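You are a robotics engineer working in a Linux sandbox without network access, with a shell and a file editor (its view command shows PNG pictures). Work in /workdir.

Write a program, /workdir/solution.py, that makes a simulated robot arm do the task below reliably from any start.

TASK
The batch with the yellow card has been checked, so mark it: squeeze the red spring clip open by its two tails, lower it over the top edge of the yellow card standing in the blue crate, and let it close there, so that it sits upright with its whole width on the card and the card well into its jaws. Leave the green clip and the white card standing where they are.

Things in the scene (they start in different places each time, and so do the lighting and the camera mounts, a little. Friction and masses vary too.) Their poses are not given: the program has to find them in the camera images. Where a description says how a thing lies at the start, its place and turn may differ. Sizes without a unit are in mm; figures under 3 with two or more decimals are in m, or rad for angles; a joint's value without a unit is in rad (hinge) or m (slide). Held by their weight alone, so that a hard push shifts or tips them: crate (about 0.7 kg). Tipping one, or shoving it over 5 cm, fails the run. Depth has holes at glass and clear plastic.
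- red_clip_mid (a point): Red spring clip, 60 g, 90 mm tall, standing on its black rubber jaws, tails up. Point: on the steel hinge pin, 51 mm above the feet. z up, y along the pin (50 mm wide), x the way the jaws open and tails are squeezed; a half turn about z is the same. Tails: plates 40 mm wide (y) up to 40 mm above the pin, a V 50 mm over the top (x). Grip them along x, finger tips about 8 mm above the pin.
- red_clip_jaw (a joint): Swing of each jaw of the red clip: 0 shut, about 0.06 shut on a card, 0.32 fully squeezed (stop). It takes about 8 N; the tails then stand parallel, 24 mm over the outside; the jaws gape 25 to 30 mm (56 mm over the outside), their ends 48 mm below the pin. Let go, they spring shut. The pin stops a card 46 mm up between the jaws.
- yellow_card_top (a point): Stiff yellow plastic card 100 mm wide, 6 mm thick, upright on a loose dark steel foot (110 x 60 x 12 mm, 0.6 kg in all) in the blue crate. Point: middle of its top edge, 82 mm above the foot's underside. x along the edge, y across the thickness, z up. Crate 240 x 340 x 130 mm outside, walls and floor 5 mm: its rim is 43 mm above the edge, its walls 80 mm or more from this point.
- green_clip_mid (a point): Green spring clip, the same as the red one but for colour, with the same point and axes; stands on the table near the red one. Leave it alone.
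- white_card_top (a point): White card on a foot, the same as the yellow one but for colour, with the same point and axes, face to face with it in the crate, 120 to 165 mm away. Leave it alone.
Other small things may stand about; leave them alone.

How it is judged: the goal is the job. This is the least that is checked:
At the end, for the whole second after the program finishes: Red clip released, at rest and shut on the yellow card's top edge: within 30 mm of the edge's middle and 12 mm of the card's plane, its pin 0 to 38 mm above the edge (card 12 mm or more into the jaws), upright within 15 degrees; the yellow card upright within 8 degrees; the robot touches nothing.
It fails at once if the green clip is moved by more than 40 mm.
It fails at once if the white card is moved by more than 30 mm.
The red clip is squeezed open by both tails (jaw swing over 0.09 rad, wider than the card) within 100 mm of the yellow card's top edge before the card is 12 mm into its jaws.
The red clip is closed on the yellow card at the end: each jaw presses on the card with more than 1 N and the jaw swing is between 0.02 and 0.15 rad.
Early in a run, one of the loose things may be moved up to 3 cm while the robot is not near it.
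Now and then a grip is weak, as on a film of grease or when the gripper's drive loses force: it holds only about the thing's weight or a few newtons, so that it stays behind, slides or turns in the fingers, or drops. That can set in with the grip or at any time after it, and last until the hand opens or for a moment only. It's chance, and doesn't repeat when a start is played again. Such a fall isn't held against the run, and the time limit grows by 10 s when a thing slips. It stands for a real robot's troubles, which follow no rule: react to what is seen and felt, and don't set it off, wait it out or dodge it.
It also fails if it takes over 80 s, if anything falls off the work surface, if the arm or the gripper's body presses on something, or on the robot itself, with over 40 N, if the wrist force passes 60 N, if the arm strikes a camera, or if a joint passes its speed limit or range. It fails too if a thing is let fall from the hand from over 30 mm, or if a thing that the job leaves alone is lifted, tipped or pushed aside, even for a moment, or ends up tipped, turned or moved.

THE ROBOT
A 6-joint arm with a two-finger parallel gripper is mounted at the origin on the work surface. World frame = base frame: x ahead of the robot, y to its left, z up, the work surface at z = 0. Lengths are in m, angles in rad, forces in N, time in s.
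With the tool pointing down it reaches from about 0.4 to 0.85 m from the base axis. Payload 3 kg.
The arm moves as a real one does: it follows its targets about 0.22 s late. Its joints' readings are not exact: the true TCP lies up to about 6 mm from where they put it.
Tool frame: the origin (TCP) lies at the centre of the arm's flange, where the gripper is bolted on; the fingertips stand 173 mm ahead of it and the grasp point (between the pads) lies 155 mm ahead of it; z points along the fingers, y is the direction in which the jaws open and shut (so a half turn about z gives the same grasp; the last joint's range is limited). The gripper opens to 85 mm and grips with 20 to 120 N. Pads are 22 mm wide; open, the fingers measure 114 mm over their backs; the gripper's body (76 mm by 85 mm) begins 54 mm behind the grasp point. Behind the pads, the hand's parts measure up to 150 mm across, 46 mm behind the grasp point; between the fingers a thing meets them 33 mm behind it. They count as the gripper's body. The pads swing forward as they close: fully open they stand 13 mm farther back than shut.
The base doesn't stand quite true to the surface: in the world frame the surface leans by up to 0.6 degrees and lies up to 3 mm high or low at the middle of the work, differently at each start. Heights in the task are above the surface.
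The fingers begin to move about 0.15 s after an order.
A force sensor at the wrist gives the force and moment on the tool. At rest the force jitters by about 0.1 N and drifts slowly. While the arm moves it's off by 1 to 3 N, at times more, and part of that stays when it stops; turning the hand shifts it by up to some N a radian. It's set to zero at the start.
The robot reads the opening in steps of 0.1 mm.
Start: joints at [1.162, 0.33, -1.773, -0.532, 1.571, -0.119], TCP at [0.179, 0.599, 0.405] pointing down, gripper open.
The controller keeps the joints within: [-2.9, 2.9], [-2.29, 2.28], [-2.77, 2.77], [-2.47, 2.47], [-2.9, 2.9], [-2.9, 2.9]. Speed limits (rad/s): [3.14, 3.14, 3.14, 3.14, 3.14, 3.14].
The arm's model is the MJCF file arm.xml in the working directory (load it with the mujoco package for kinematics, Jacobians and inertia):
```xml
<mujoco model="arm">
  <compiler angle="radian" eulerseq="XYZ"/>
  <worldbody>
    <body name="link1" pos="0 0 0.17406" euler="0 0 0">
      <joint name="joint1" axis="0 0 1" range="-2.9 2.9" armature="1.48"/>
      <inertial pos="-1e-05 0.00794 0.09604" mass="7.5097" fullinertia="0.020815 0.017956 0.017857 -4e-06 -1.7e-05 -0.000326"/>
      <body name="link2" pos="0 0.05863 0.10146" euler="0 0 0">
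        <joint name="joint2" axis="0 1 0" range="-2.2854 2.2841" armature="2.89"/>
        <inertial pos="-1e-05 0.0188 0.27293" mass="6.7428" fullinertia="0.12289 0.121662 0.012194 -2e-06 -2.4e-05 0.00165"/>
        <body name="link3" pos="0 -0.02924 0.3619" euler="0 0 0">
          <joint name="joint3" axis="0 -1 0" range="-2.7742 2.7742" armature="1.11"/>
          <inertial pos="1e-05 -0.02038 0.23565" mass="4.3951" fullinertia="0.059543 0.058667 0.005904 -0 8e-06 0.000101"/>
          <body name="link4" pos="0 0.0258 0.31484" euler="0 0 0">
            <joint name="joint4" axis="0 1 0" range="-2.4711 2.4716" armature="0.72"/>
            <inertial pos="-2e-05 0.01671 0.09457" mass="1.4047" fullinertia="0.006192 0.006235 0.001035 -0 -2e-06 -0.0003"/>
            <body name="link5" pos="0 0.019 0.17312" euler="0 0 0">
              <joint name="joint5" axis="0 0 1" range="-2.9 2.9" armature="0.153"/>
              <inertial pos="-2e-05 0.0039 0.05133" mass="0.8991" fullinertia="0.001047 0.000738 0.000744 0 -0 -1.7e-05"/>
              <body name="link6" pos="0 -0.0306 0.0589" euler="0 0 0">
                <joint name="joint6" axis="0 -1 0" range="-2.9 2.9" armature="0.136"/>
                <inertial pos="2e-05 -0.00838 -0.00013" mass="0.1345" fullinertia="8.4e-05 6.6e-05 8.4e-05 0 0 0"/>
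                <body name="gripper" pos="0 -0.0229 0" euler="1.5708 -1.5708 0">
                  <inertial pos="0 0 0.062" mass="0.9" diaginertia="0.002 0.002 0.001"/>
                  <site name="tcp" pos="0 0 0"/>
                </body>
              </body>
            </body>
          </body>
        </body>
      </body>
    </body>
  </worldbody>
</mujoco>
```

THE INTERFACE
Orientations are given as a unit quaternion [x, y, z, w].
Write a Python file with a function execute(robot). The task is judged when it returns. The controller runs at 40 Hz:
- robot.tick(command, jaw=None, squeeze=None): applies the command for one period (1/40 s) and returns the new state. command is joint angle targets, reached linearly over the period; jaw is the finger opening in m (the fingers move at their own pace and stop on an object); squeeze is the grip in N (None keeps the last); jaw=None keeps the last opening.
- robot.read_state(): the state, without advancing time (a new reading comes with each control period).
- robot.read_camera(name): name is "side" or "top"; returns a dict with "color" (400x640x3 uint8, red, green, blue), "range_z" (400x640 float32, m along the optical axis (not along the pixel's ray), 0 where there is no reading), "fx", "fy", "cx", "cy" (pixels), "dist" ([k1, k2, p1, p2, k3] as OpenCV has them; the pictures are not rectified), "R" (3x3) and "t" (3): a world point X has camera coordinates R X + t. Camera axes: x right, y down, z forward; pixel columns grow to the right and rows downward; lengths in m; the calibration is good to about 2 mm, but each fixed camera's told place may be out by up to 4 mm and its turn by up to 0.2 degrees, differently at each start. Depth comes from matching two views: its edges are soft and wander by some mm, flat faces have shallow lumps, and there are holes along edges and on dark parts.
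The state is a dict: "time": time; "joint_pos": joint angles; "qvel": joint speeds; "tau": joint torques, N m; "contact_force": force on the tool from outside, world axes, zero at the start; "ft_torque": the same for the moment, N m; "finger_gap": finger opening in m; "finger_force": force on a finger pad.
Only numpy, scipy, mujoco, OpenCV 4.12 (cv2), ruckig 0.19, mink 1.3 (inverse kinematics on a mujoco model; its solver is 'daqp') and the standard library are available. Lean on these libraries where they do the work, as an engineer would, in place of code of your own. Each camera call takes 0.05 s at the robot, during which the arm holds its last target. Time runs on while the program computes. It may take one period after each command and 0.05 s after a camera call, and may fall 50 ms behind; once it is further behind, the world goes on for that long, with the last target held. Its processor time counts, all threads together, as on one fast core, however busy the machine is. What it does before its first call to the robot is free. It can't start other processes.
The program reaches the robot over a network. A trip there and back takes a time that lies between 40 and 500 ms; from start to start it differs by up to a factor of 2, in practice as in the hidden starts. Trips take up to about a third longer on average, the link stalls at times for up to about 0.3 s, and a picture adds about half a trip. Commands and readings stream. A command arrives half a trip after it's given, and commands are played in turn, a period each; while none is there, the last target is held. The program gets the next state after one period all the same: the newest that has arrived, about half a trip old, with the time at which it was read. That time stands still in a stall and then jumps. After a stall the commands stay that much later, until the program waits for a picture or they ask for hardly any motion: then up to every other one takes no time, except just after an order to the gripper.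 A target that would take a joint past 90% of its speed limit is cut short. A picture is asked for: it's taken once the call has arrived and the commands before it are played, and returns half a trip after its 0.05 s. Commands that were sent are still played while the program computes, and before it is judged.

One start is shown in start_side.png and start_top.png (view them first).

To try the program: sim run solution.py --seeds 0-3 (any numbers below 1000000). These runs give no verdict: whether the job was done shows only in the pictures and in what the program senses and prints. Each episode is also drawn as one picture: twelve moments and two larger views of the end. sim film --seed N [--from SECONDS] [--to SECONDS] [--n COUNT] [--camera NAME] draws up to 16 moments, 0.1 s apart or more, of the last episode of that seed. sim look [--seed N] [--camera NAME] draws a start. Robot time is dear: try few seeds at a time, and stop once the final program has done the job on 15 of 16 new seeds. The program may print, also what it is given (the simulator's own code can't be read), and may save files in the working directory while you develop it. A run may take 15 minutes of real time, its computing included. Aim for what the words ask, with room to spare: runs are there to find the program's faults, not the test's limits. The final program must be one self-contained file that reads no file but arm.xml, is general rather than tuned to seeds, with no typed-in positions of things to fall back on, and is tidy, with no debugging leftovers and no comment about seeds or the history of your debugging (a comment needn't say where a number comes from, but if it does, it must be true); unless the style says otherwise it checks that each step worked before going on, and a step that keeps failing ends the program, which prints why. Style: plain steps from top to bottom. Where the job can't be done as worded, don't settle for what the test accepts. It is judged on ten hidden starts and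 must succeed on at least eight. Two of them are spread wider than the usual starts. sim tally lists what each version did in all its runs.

View /workdir/start_side.png

View /workdir/start_top.png

```bash
cd /workdir; ls -la; sim --help; sim run --help; sim look --help; sim film --help; nproc; python -V
```

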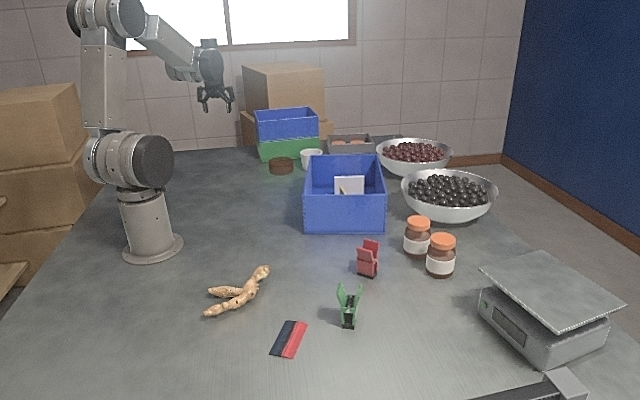

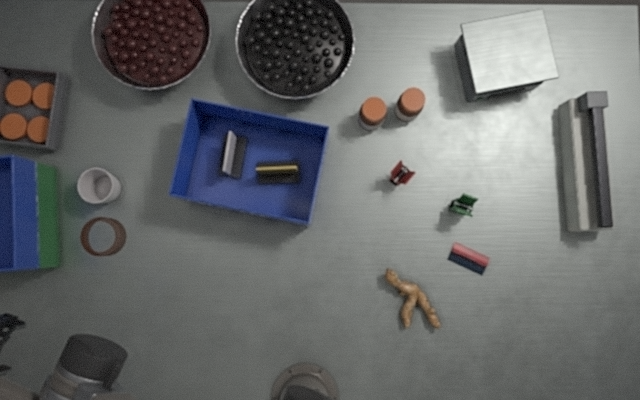

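```text
total 736
drwxr-xr-x  3 agent agent   4096 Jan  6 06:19 .
drwxr-xr-x 23 root  root    4096 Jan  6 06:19 ..
-rw-r--r--  1 agent agent   2085 Jan  1  1970 arm.xml
drwxr-xr-x  2 agent agent   4096 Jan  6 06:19 pics
-rw-r--r--  1 agent agent 379672 Jan  1  1970 start_side.png
-rw-r--r--  1 agent agent 354791 Jan  1  1970 start_top.png
usage: sim [-h] {run,look,film,tally} ...

positional arguments:
  {run,look,film,tally}

options:
  -h, --help            show this help message and exit
usage: sim run [-h] [--seeds SEEDS] [--film] program

positional arguments:
  program

options:
  -h, --help     show this help message and exit
  --seeds SEEDS
  --film
usage: sim look [-h] [--seed SEED] [--camera CAMERA]

options:
  -h, --help       show this help message and exit
  --seed SEED
  --camera CAMERA
usage: sim film [-h] [--seed SEED] [--from START] [--to STOP] [--n N]
                [--camera CAMERA]

options:
  -h, --help       show this help message and exit
  --seed SEED
  --from START
  --to STOP
  --n N
  --camera CAMERA
4
Python 3.13.15
```

```bash
cd /workdir; for s in 0 1 2 3 4 5; do sim look --seed $s; done; ls pics; python -c "
import cv2
a=cv2.imread('start_top.png');b=cv2.imread('start_side.png');print(a.shape)
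import numpy as np
cv2.imwrite('z.png',np.vstack([cv2.resize(a[80:250,160:500],None,fx=4,fy=4,interpolation=cv2.INTER_CUBIC),cv2.resize(b[150:340,190:530],None,fx=4,fy=4,interpolation=cv2.INTER_CUBIC)]))"
```

View /workdir/z.png

```text
picture: /workdir/pics/look_1.png
picture: /workdir/pics/look_2.png
picture: /workdir/pics/look_3.png
picture: /workdir/pics/look_4.png
picture: /workdir/pics/look_5.png
picture: /workdir/pics/look_6.png
look_1.png
look_2.png
look_3.png
look_4.png
look_5.png
look_6.png
(400, 640, 3)
```

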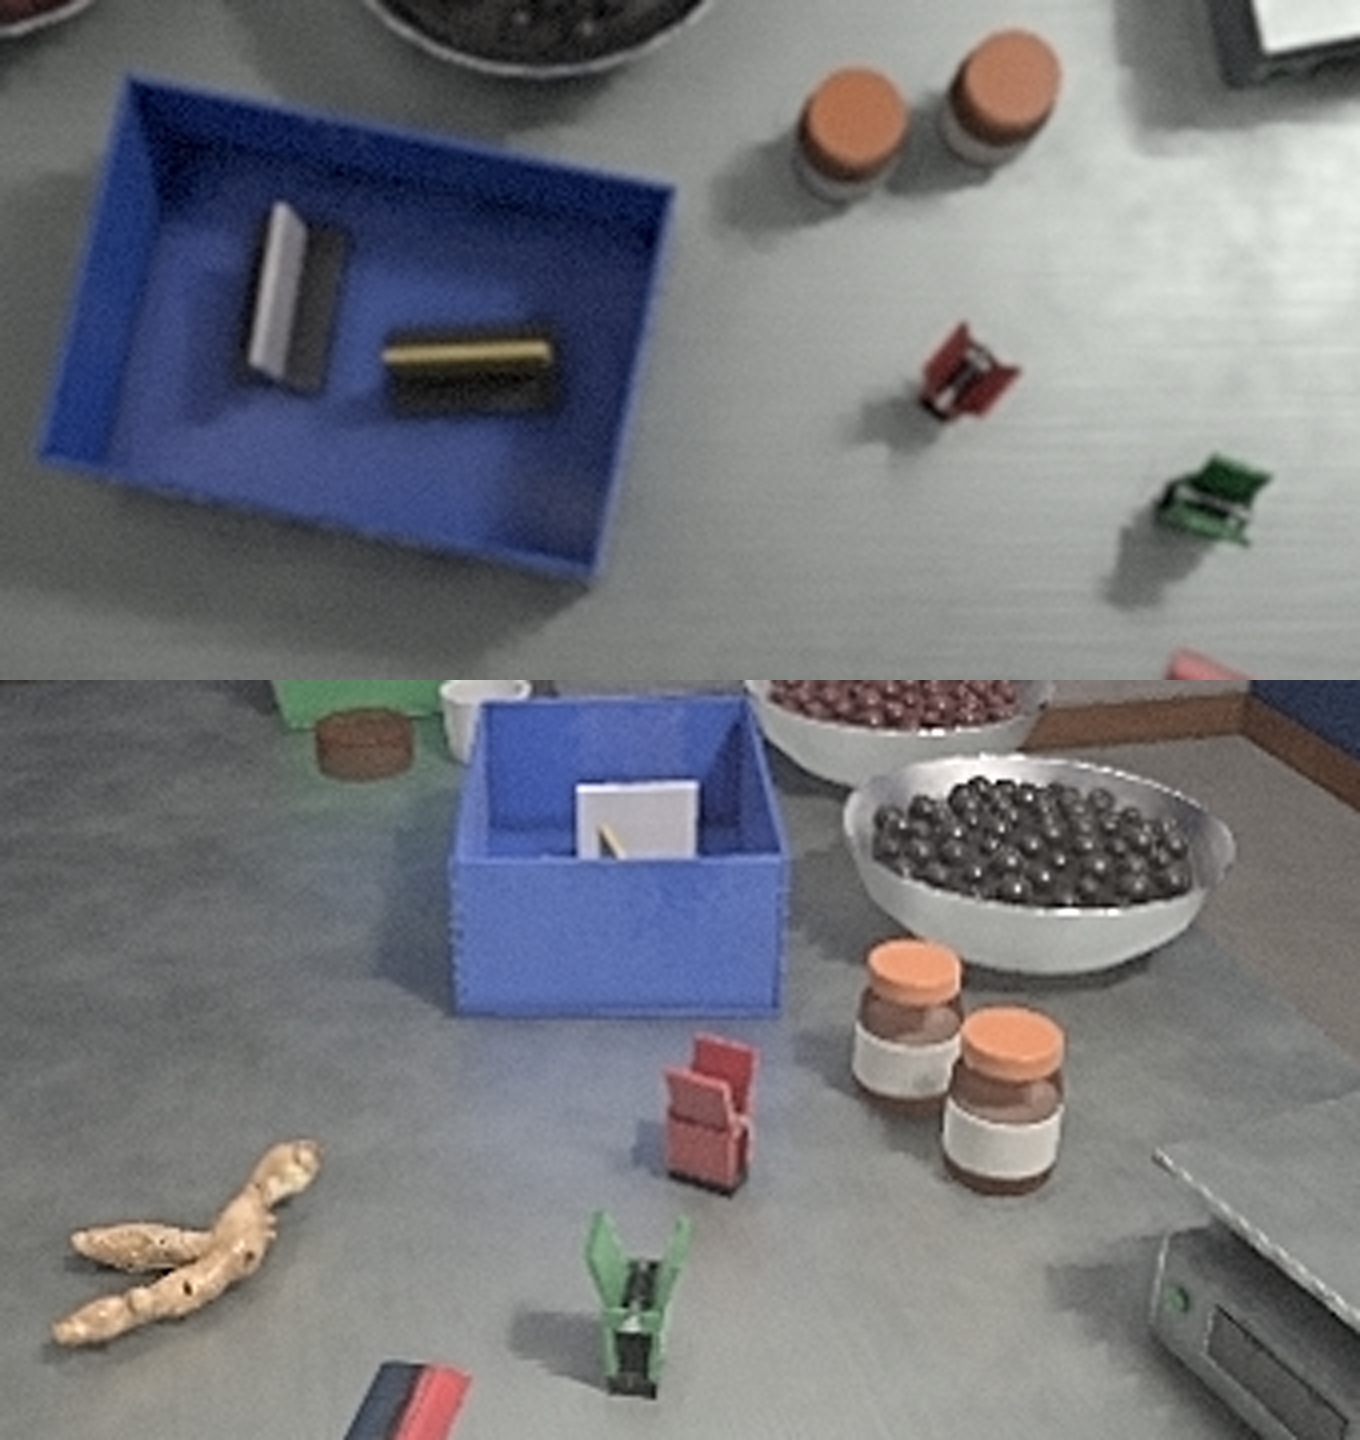

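```bash
cd /workdir; mkdir -p data; cat > cap.py <<'E'
import numpy as np, pickle, time, os
def execute(robot):
    s=robot.read_state(); print(s)
    out=[]
    for i in range(3):
        for n in ('top','side'):
            out.append((n,robot.read_camera(n)))
            print(robot.read_state()['time'])
    k='data/cap_%d.pkl'%int(time.time()*1000); pickle.dump(out,open(k,'wb')); print(k)
    for n,c in out[:2]: print(n,{k:v for k,v in c.items() if k not in('color','range_z')})
E
time sim run cap.py --seeds 0-5; ls data; python -c "
import cv2,numpy as np
im=[cv2.imread(f'pics/look_{i}.png') for i in range(1,7)];print(im[0].shape)
cv2.imwrite('z.png',np.vstack([np.hstack(im[i:i+2]) for i in (0,2,4)]))"
```

View /workdir/z.png

```text
seed 0: ran (5.86 s)
  peaks (forces smoothed over 0.04 s; joint_speed as a share of its limit): {'wrist_N': 0.02, 'joint_speed': 0.0}
  printed:
    {'time': 0.0, 'joint_pos': array([ 1.16200749,  0.33038018, -1.77325972, -0.53166824,  1.57079976,
           -0.11902697]), 'qvel': array([ 0.00134538, -0.00072983, -0.00315776, -0.00098442, -0.00218625,
           -0.00023138]), 'tau': array([-3.99459953e-02, -3.77001995e+01,  2.28706404e+01, -5.64385141e+00,
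           -2.57050320e-03,  7.16616514e-03]), 'contact_force': array([0., 0., 0.]), 'ft_torque': array([-8.22843576e-05, -1.15776720e-03,  7.00345420e-04]), 'finger_force': 0.0, 'finger_gap': 0.08542799999999999}
    0.5167
    1.2917
    2.0917
    2.75
    3.5583
    4.275
    data/cap_1799216442611.pkl
    top {'fx': 483.3470844860774, 'fy': 483.3470844860774, 'cx': 322.6001654413627, 'cy': 207.59533892291304, 'dist': array([0.00296339, 0.        , 0.        , 0.        , 0.        ]), 'R': array([[ 0.01251347, -0.99990334, -0.00606015],
           [-0.99612501, -0.01193808, -0.08713462],
           [ 0.08705385,  0.00712703, -0.99617811]]), 't': array([-0.0553264 ,  0.49250784,  1.21954575])}
    side {'fx': 411.948700801529, 'fy': 411.948700801529, 'cx': 322.98900303759916, 'cy': 201.10091480634105, 'dist': array([-0.05474525,  0.        ,  0.        ,  0.        ,  0.        ]), 'R': array([[ 0.98958615, -0.14339464, -0.01253912],
           [-0.07598715, -0.44643331, -0.89158469],
           [ 0.12225058,  0.88325267, -0.45268037]]), 't': array([-0.48981106,  0.10895769,  1.1890466 ])}
seed 1: ran (5.79 s)
  peaks (forces smoothed over 0.04 s; joint_speed as a share of its limit): {'wrist_N': 0.02, 'joint_speed': 0.0}
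  printed:
    {'time': 0.0, 'joint_pos': array([ 1.16214461,  0.33039107, -1.77327869, -0.53168   ,  1.57080432,
           -0.11899404]), 'qvel': array([-0.0007758 ,  0.00051094, -0.00250383, -0.00090796,  0.00304204,
            0.00234362]), 'tau': array([-3.10795466e-01, -4.93316896e+01,  2.29788019e+01, -5.64996272e+00,
            1.23003103e-02,  1.66213105e-02]), 'contact_force': array([0., 0., 0.]), 'ft_torque': array([0.01341918, 0.0089456 , 0.00505649]), 'finger_force': 0.0, 'finger_gap': 0.08542799999999999}
    0.4833
    1.2833
    2.0
    2.7917
    3.5333
    4.2167
    data/cap_1799216442928.pkl
    top {'fx': 483.3470844860774, 'fy': 483.3470844860774, 'cx': 322.6001654413627, 'cy': 207.59533892291304, 'dist': array([0.00296339, 0.        , 0.        , 0.        , 0.        ]), 'R': array([[ 0.01444095, -0.99952934,  0.02706582],
           [-0.99653103, -0.01660585, -0.08154848],
           [ 0.08195954, -0.02579429, -0.99630181]]), 't': array([-0.06978688,  0.49614437,  1.20104222])}
    side {'fx': 411.948700801529, 'fy': 411.948700801529, 'cx': 322.98900303759916, 'cy': 201.10091480634105, 'dist': array([-0.05474525,  0.        ,  0.        ,  0.        ,  0.        ]), 'R': array([[ 0.99400809, -0.10834805, -0.01444339],
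           [-0.06118598, -0.44203719, -0.89490748],
           [ 0.09057697,  0.89042901, -0.44601793]]), 't': array([-0.47381096,  0.11260954,  1.20027375])}
seed 2: ran (4.9 s)
  peaks (forces smoothed over 0.04 s; joint_speed as a share of its limit): {'wrist_N': 0.02, 'joint_speed': 0.0}
  printed:
    {'time': 0.0, 'joint_pos': array([ 1.16199731,  0.33039231, -1.77326857, -0.53166967,  1.57078969,
           -0.11898412]), 'qvel': array([-0.00091233, -0.0013175 ,  0.00209501,  0.00146807,  0.00166782,
           -0.00261488]), 'tau': array([ 2.23513170e-02, -3.78000007e+01,  2.78883600e+01, -5.64213451e+00,
            2.37383332e-04, -1.27112291e-02]), 'contact_force': array([0., 0., 0.]), 'ft_torque': array([-0.000206  ,  0.00194951,  0.00147012]), 'finger_force': 0.0, 'finger_gap': 0.08542799999999999}
    0.425
    1.0
    1.525
    2.1917
    2.8
    3.425
    data/cap_1799216441292.pkl
    top {'fx': 483.3470844860774, 'fy': 483.3470844860774, 'cx': 322.6001654413627, 'cy': 207.59533892291304, 'dist': array([0.00296339, 0.        , 0.        , 0.        , 0.        ]), 'R': array([[ 2.72482918e-03, -9.99306051e-01, -3.71482301e-02],
           [-9.96451667e-01,  4.11741109e-04, -8.41659468e-02],
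           [ 8.41228354e-02,  3.72457536e-02, -9.95759058e-01]]), 't': array([-0.02255797,  0.48336247,  1.20165423])}
    side {'fx': 411.948700801529, 'fy': 411.948700801529, 'cx': 322.98900303759916, 'cy': 201.10091480634105, 'dist': array([-0.05474525,  0.        ,  0.        ,  0.        ,  0.        ]), 'R': array([[ 0.99230145, -0.12153816,  0.02379736],
           [-0.03149063, -0.43345023, -0.90062714],
           [ 0.11977554,  0.89294422, -0.4339406 ]]), 't': array([-0.48902044,  0.11448398,  1.18210497])}
seed 3: ran (6.26 s)
  peaks (forces smoothed over 0.04 s; joint_speed as a share of its limit): {'wrist_N': 0.02, 'joint_speed': 0.0}
  printed:
    {'time': 0.0, 'joint_pos': array([ 1.16183353,  0.33038994, -1.77328132, -0.53167095,  1.5708184 ,
           -0.11900067]), 'qvel': array([-0.00115877,  0.0015254 ,  0.00082475,  0.00282002, -0.00083317,
           -0.0015981 ]), 'tau': array([ 3.52457179e-01, -4.97043752e+01,  2.78919444e+01, -5.62246235e+00,
            1.73949866e-02, -2.46409713e-03]), 'contact_force': array([0., 0., 0.]), 'ft_torque': array([-0.01056418,  0.00165464,  0.00805334]), 'finger_force': 0.0, 'finger_gap': 0.08542799999999999}
    0.5583
    1.4417
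    2.225
    3.05
    3.8583
    4.7083
    data/cap_1799216442978.pkl
    top {'fx': 483.3470844860774, 'fy': 483.3470844860774, 'cx': 322.6001654413627, 'cy': 207.59533892291304, 'dist': array([0.00296339, 0.        , 0.        , 0.        , 0.        ]), 'R': array([[ 0.01493859, -0.99984583, -0.00922808],
           [-0.99828194, -0.014391  , -0.05679857],
           [ 0.05665701,  0.01006072, -0.99834301]]), 't': array([-0.06046784,  0.46969631,  1.24336686])}
    side {'fx': 411.948700801529, 'fy': 411.948700801529, 'cx': 322.98900303759916, 'cy': 201.10091480634105, 'dist': array([-0.05474525,  0.        ,  0.        ,  0.        ,  0.        ]), 'R': array([[ 0.99450722, -0.10244324,  0.02146568],
           [-0.02714127, -0.45047086, -0.89237848],
           [ 0.10108781,  0.88689423, -0.45077697]]), 't': array([-0.47884962,  0.08269571,  1.18356534])}
seed 4: ran (6.69 s)
  peaks (forces smoothed over 0.04 s; joint_speed as a share of its limit): {'wrist_N': 0.02, 'joint_speed': 0.0}
  printed:
    {'time': 0.0, 'joint_pos': array([ 1.16211155,  0.33039132, -1.77327389, -0.53166044,  1.5708064 ,
           -0.11900127]), 'qvel': array([-0.00032799,  0.0005488 , -0.00094151, -0.00049764, -0.00121003,
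            0.00061927]), 'tau': array([-2.13909993e-01, -4.93535403e+01,  2.29677099e+01, -5.64619619e+00,
           -1.90815060e-02, -9.69227803e-03]), 'contact_force': array([0., 0., 0.]), 'ft_torque': array([ 0.001874  , -0.00350501,  0.01640172]), 'finger_force': 0.0, 'finger_gap': 0.08542799999999999}
    0.6417
    1.4917
    2.3083
    3.3083
    4.2917
    5.025
    data/cap_1799216451417.pkl
    top {'fx': 483.3470844860774, 'fy': 483.3470844860774, 'cx': 322.6001654413627, 'cy': 207.59533892291304, 'dist': array([0.00296339, 0.        , 0.        , 0.        , 0.        ]), 'R': array([[-2.59722610e-02, -9.99662566e-01, -4.42550992e-04],
           [-9.96450971e-01,  2.59242735e-02, -8.00836697e-02],
           [ 8.00681196e-02, -1.63897360e-03, -9.96788047e-01]]), 't': array([-0.04662643,  0.51191622,  1.22941544])}
    side {'fx': 411.948700801529, 'fy': 411.948700801529, 'cx': 322.98900303759916, 'cy': 201.10091480634105, 'dist': array([-0.05474525,  0.        ,  0.        ,  0.        ,  0.        ]), 'R': array([[ 0.98595278, -0.16555779, -0.02208483],
           [-0.09623948, -0.45504941, -0.88525025],
           [ 0.13651038,  0.87494037, -0.46459042]]), 't': array([-0.50054216,  0.11102787,  1.17154858])}
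seed 5: ran (6.43 s)
  peaks (forces smoothed over 0.04 s; joint_speed as a share of its limit): {'wrist_N': 0.02, 'joint_speed': 0.0}
  printed:
    {'time': 0.0, 'joint_pos': array([ 1.16203984,  0.33037913, -1.77327503, -0.5316899 ,  1.57080845,
           -0.11901698]), 'qvel': array([ 0.00080383,  0.00309683, -0.00146673, -0.00309123,  0.00084769,
           -0.00025758]), 'tau': array([-6.76033704e-02, -4.97660053e+01,  2.78547887e+01, -5.62599781e+00,
           -2.27759146e-02,  8.32943163e-03]), 'contact_force': array([0., 0., 0.]), 'ft_torque': array([-0.01578486, -0.00555171, -0.00134667]), 'finger_force': 0.0, 'finger_gap': 0.08542799999999999}
    0.5917
    1.45
    2.2667
    3.0917
    3.925
    4.875
    data/cap_1799216452160.pkl
    top {'fx': 483.3470844860774, 'fy': 483.3470844860774, 'cx': 322.6001654413627, 'cy': 207.59533892291304, 'dist': array([0.00296339, 0.        , 0.        , 0.        , 0.        ]), 'R': array([[-0.00556133, -0.99998092, -0.00268874],
           [-0.99703684,  0.00575121, -0.07671028],
           [ 0.07672428,  0.00225417, -0.9970498 ]]), 't': array([-0.05683562,  0.48633447,  1.23558751])}
    side {'fx': 411.948700801529, 'fy': 411.948700801529, 'cx': 322.98900303759916, 'cy': 201.10091480634105, 'dist': array([-0.05474525,  0.        ,  0.        ,  0.        ,  0.        ]), 'R': array([[ 0.99331364, -0.11453496, -0.01448311],
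           [-0.06347606, -0.43704967, -0.89719473],
           [ 0.09643032,  0.89211509, -0.44139762]]), 't': array([-0.46681717,  0.12211364,  1.20647254])}
6 run
cap_1799216441292.pkl
cap_1799216442611.pkl
cap_1799216442928.pkl
cap_1799216442978.pkl
cap_1799216451417.pkl
cap_1799216452160.pkl
(400, 640, 3)

real	0m21.122s
user	0m0.034s
sys	0m0.005s
```

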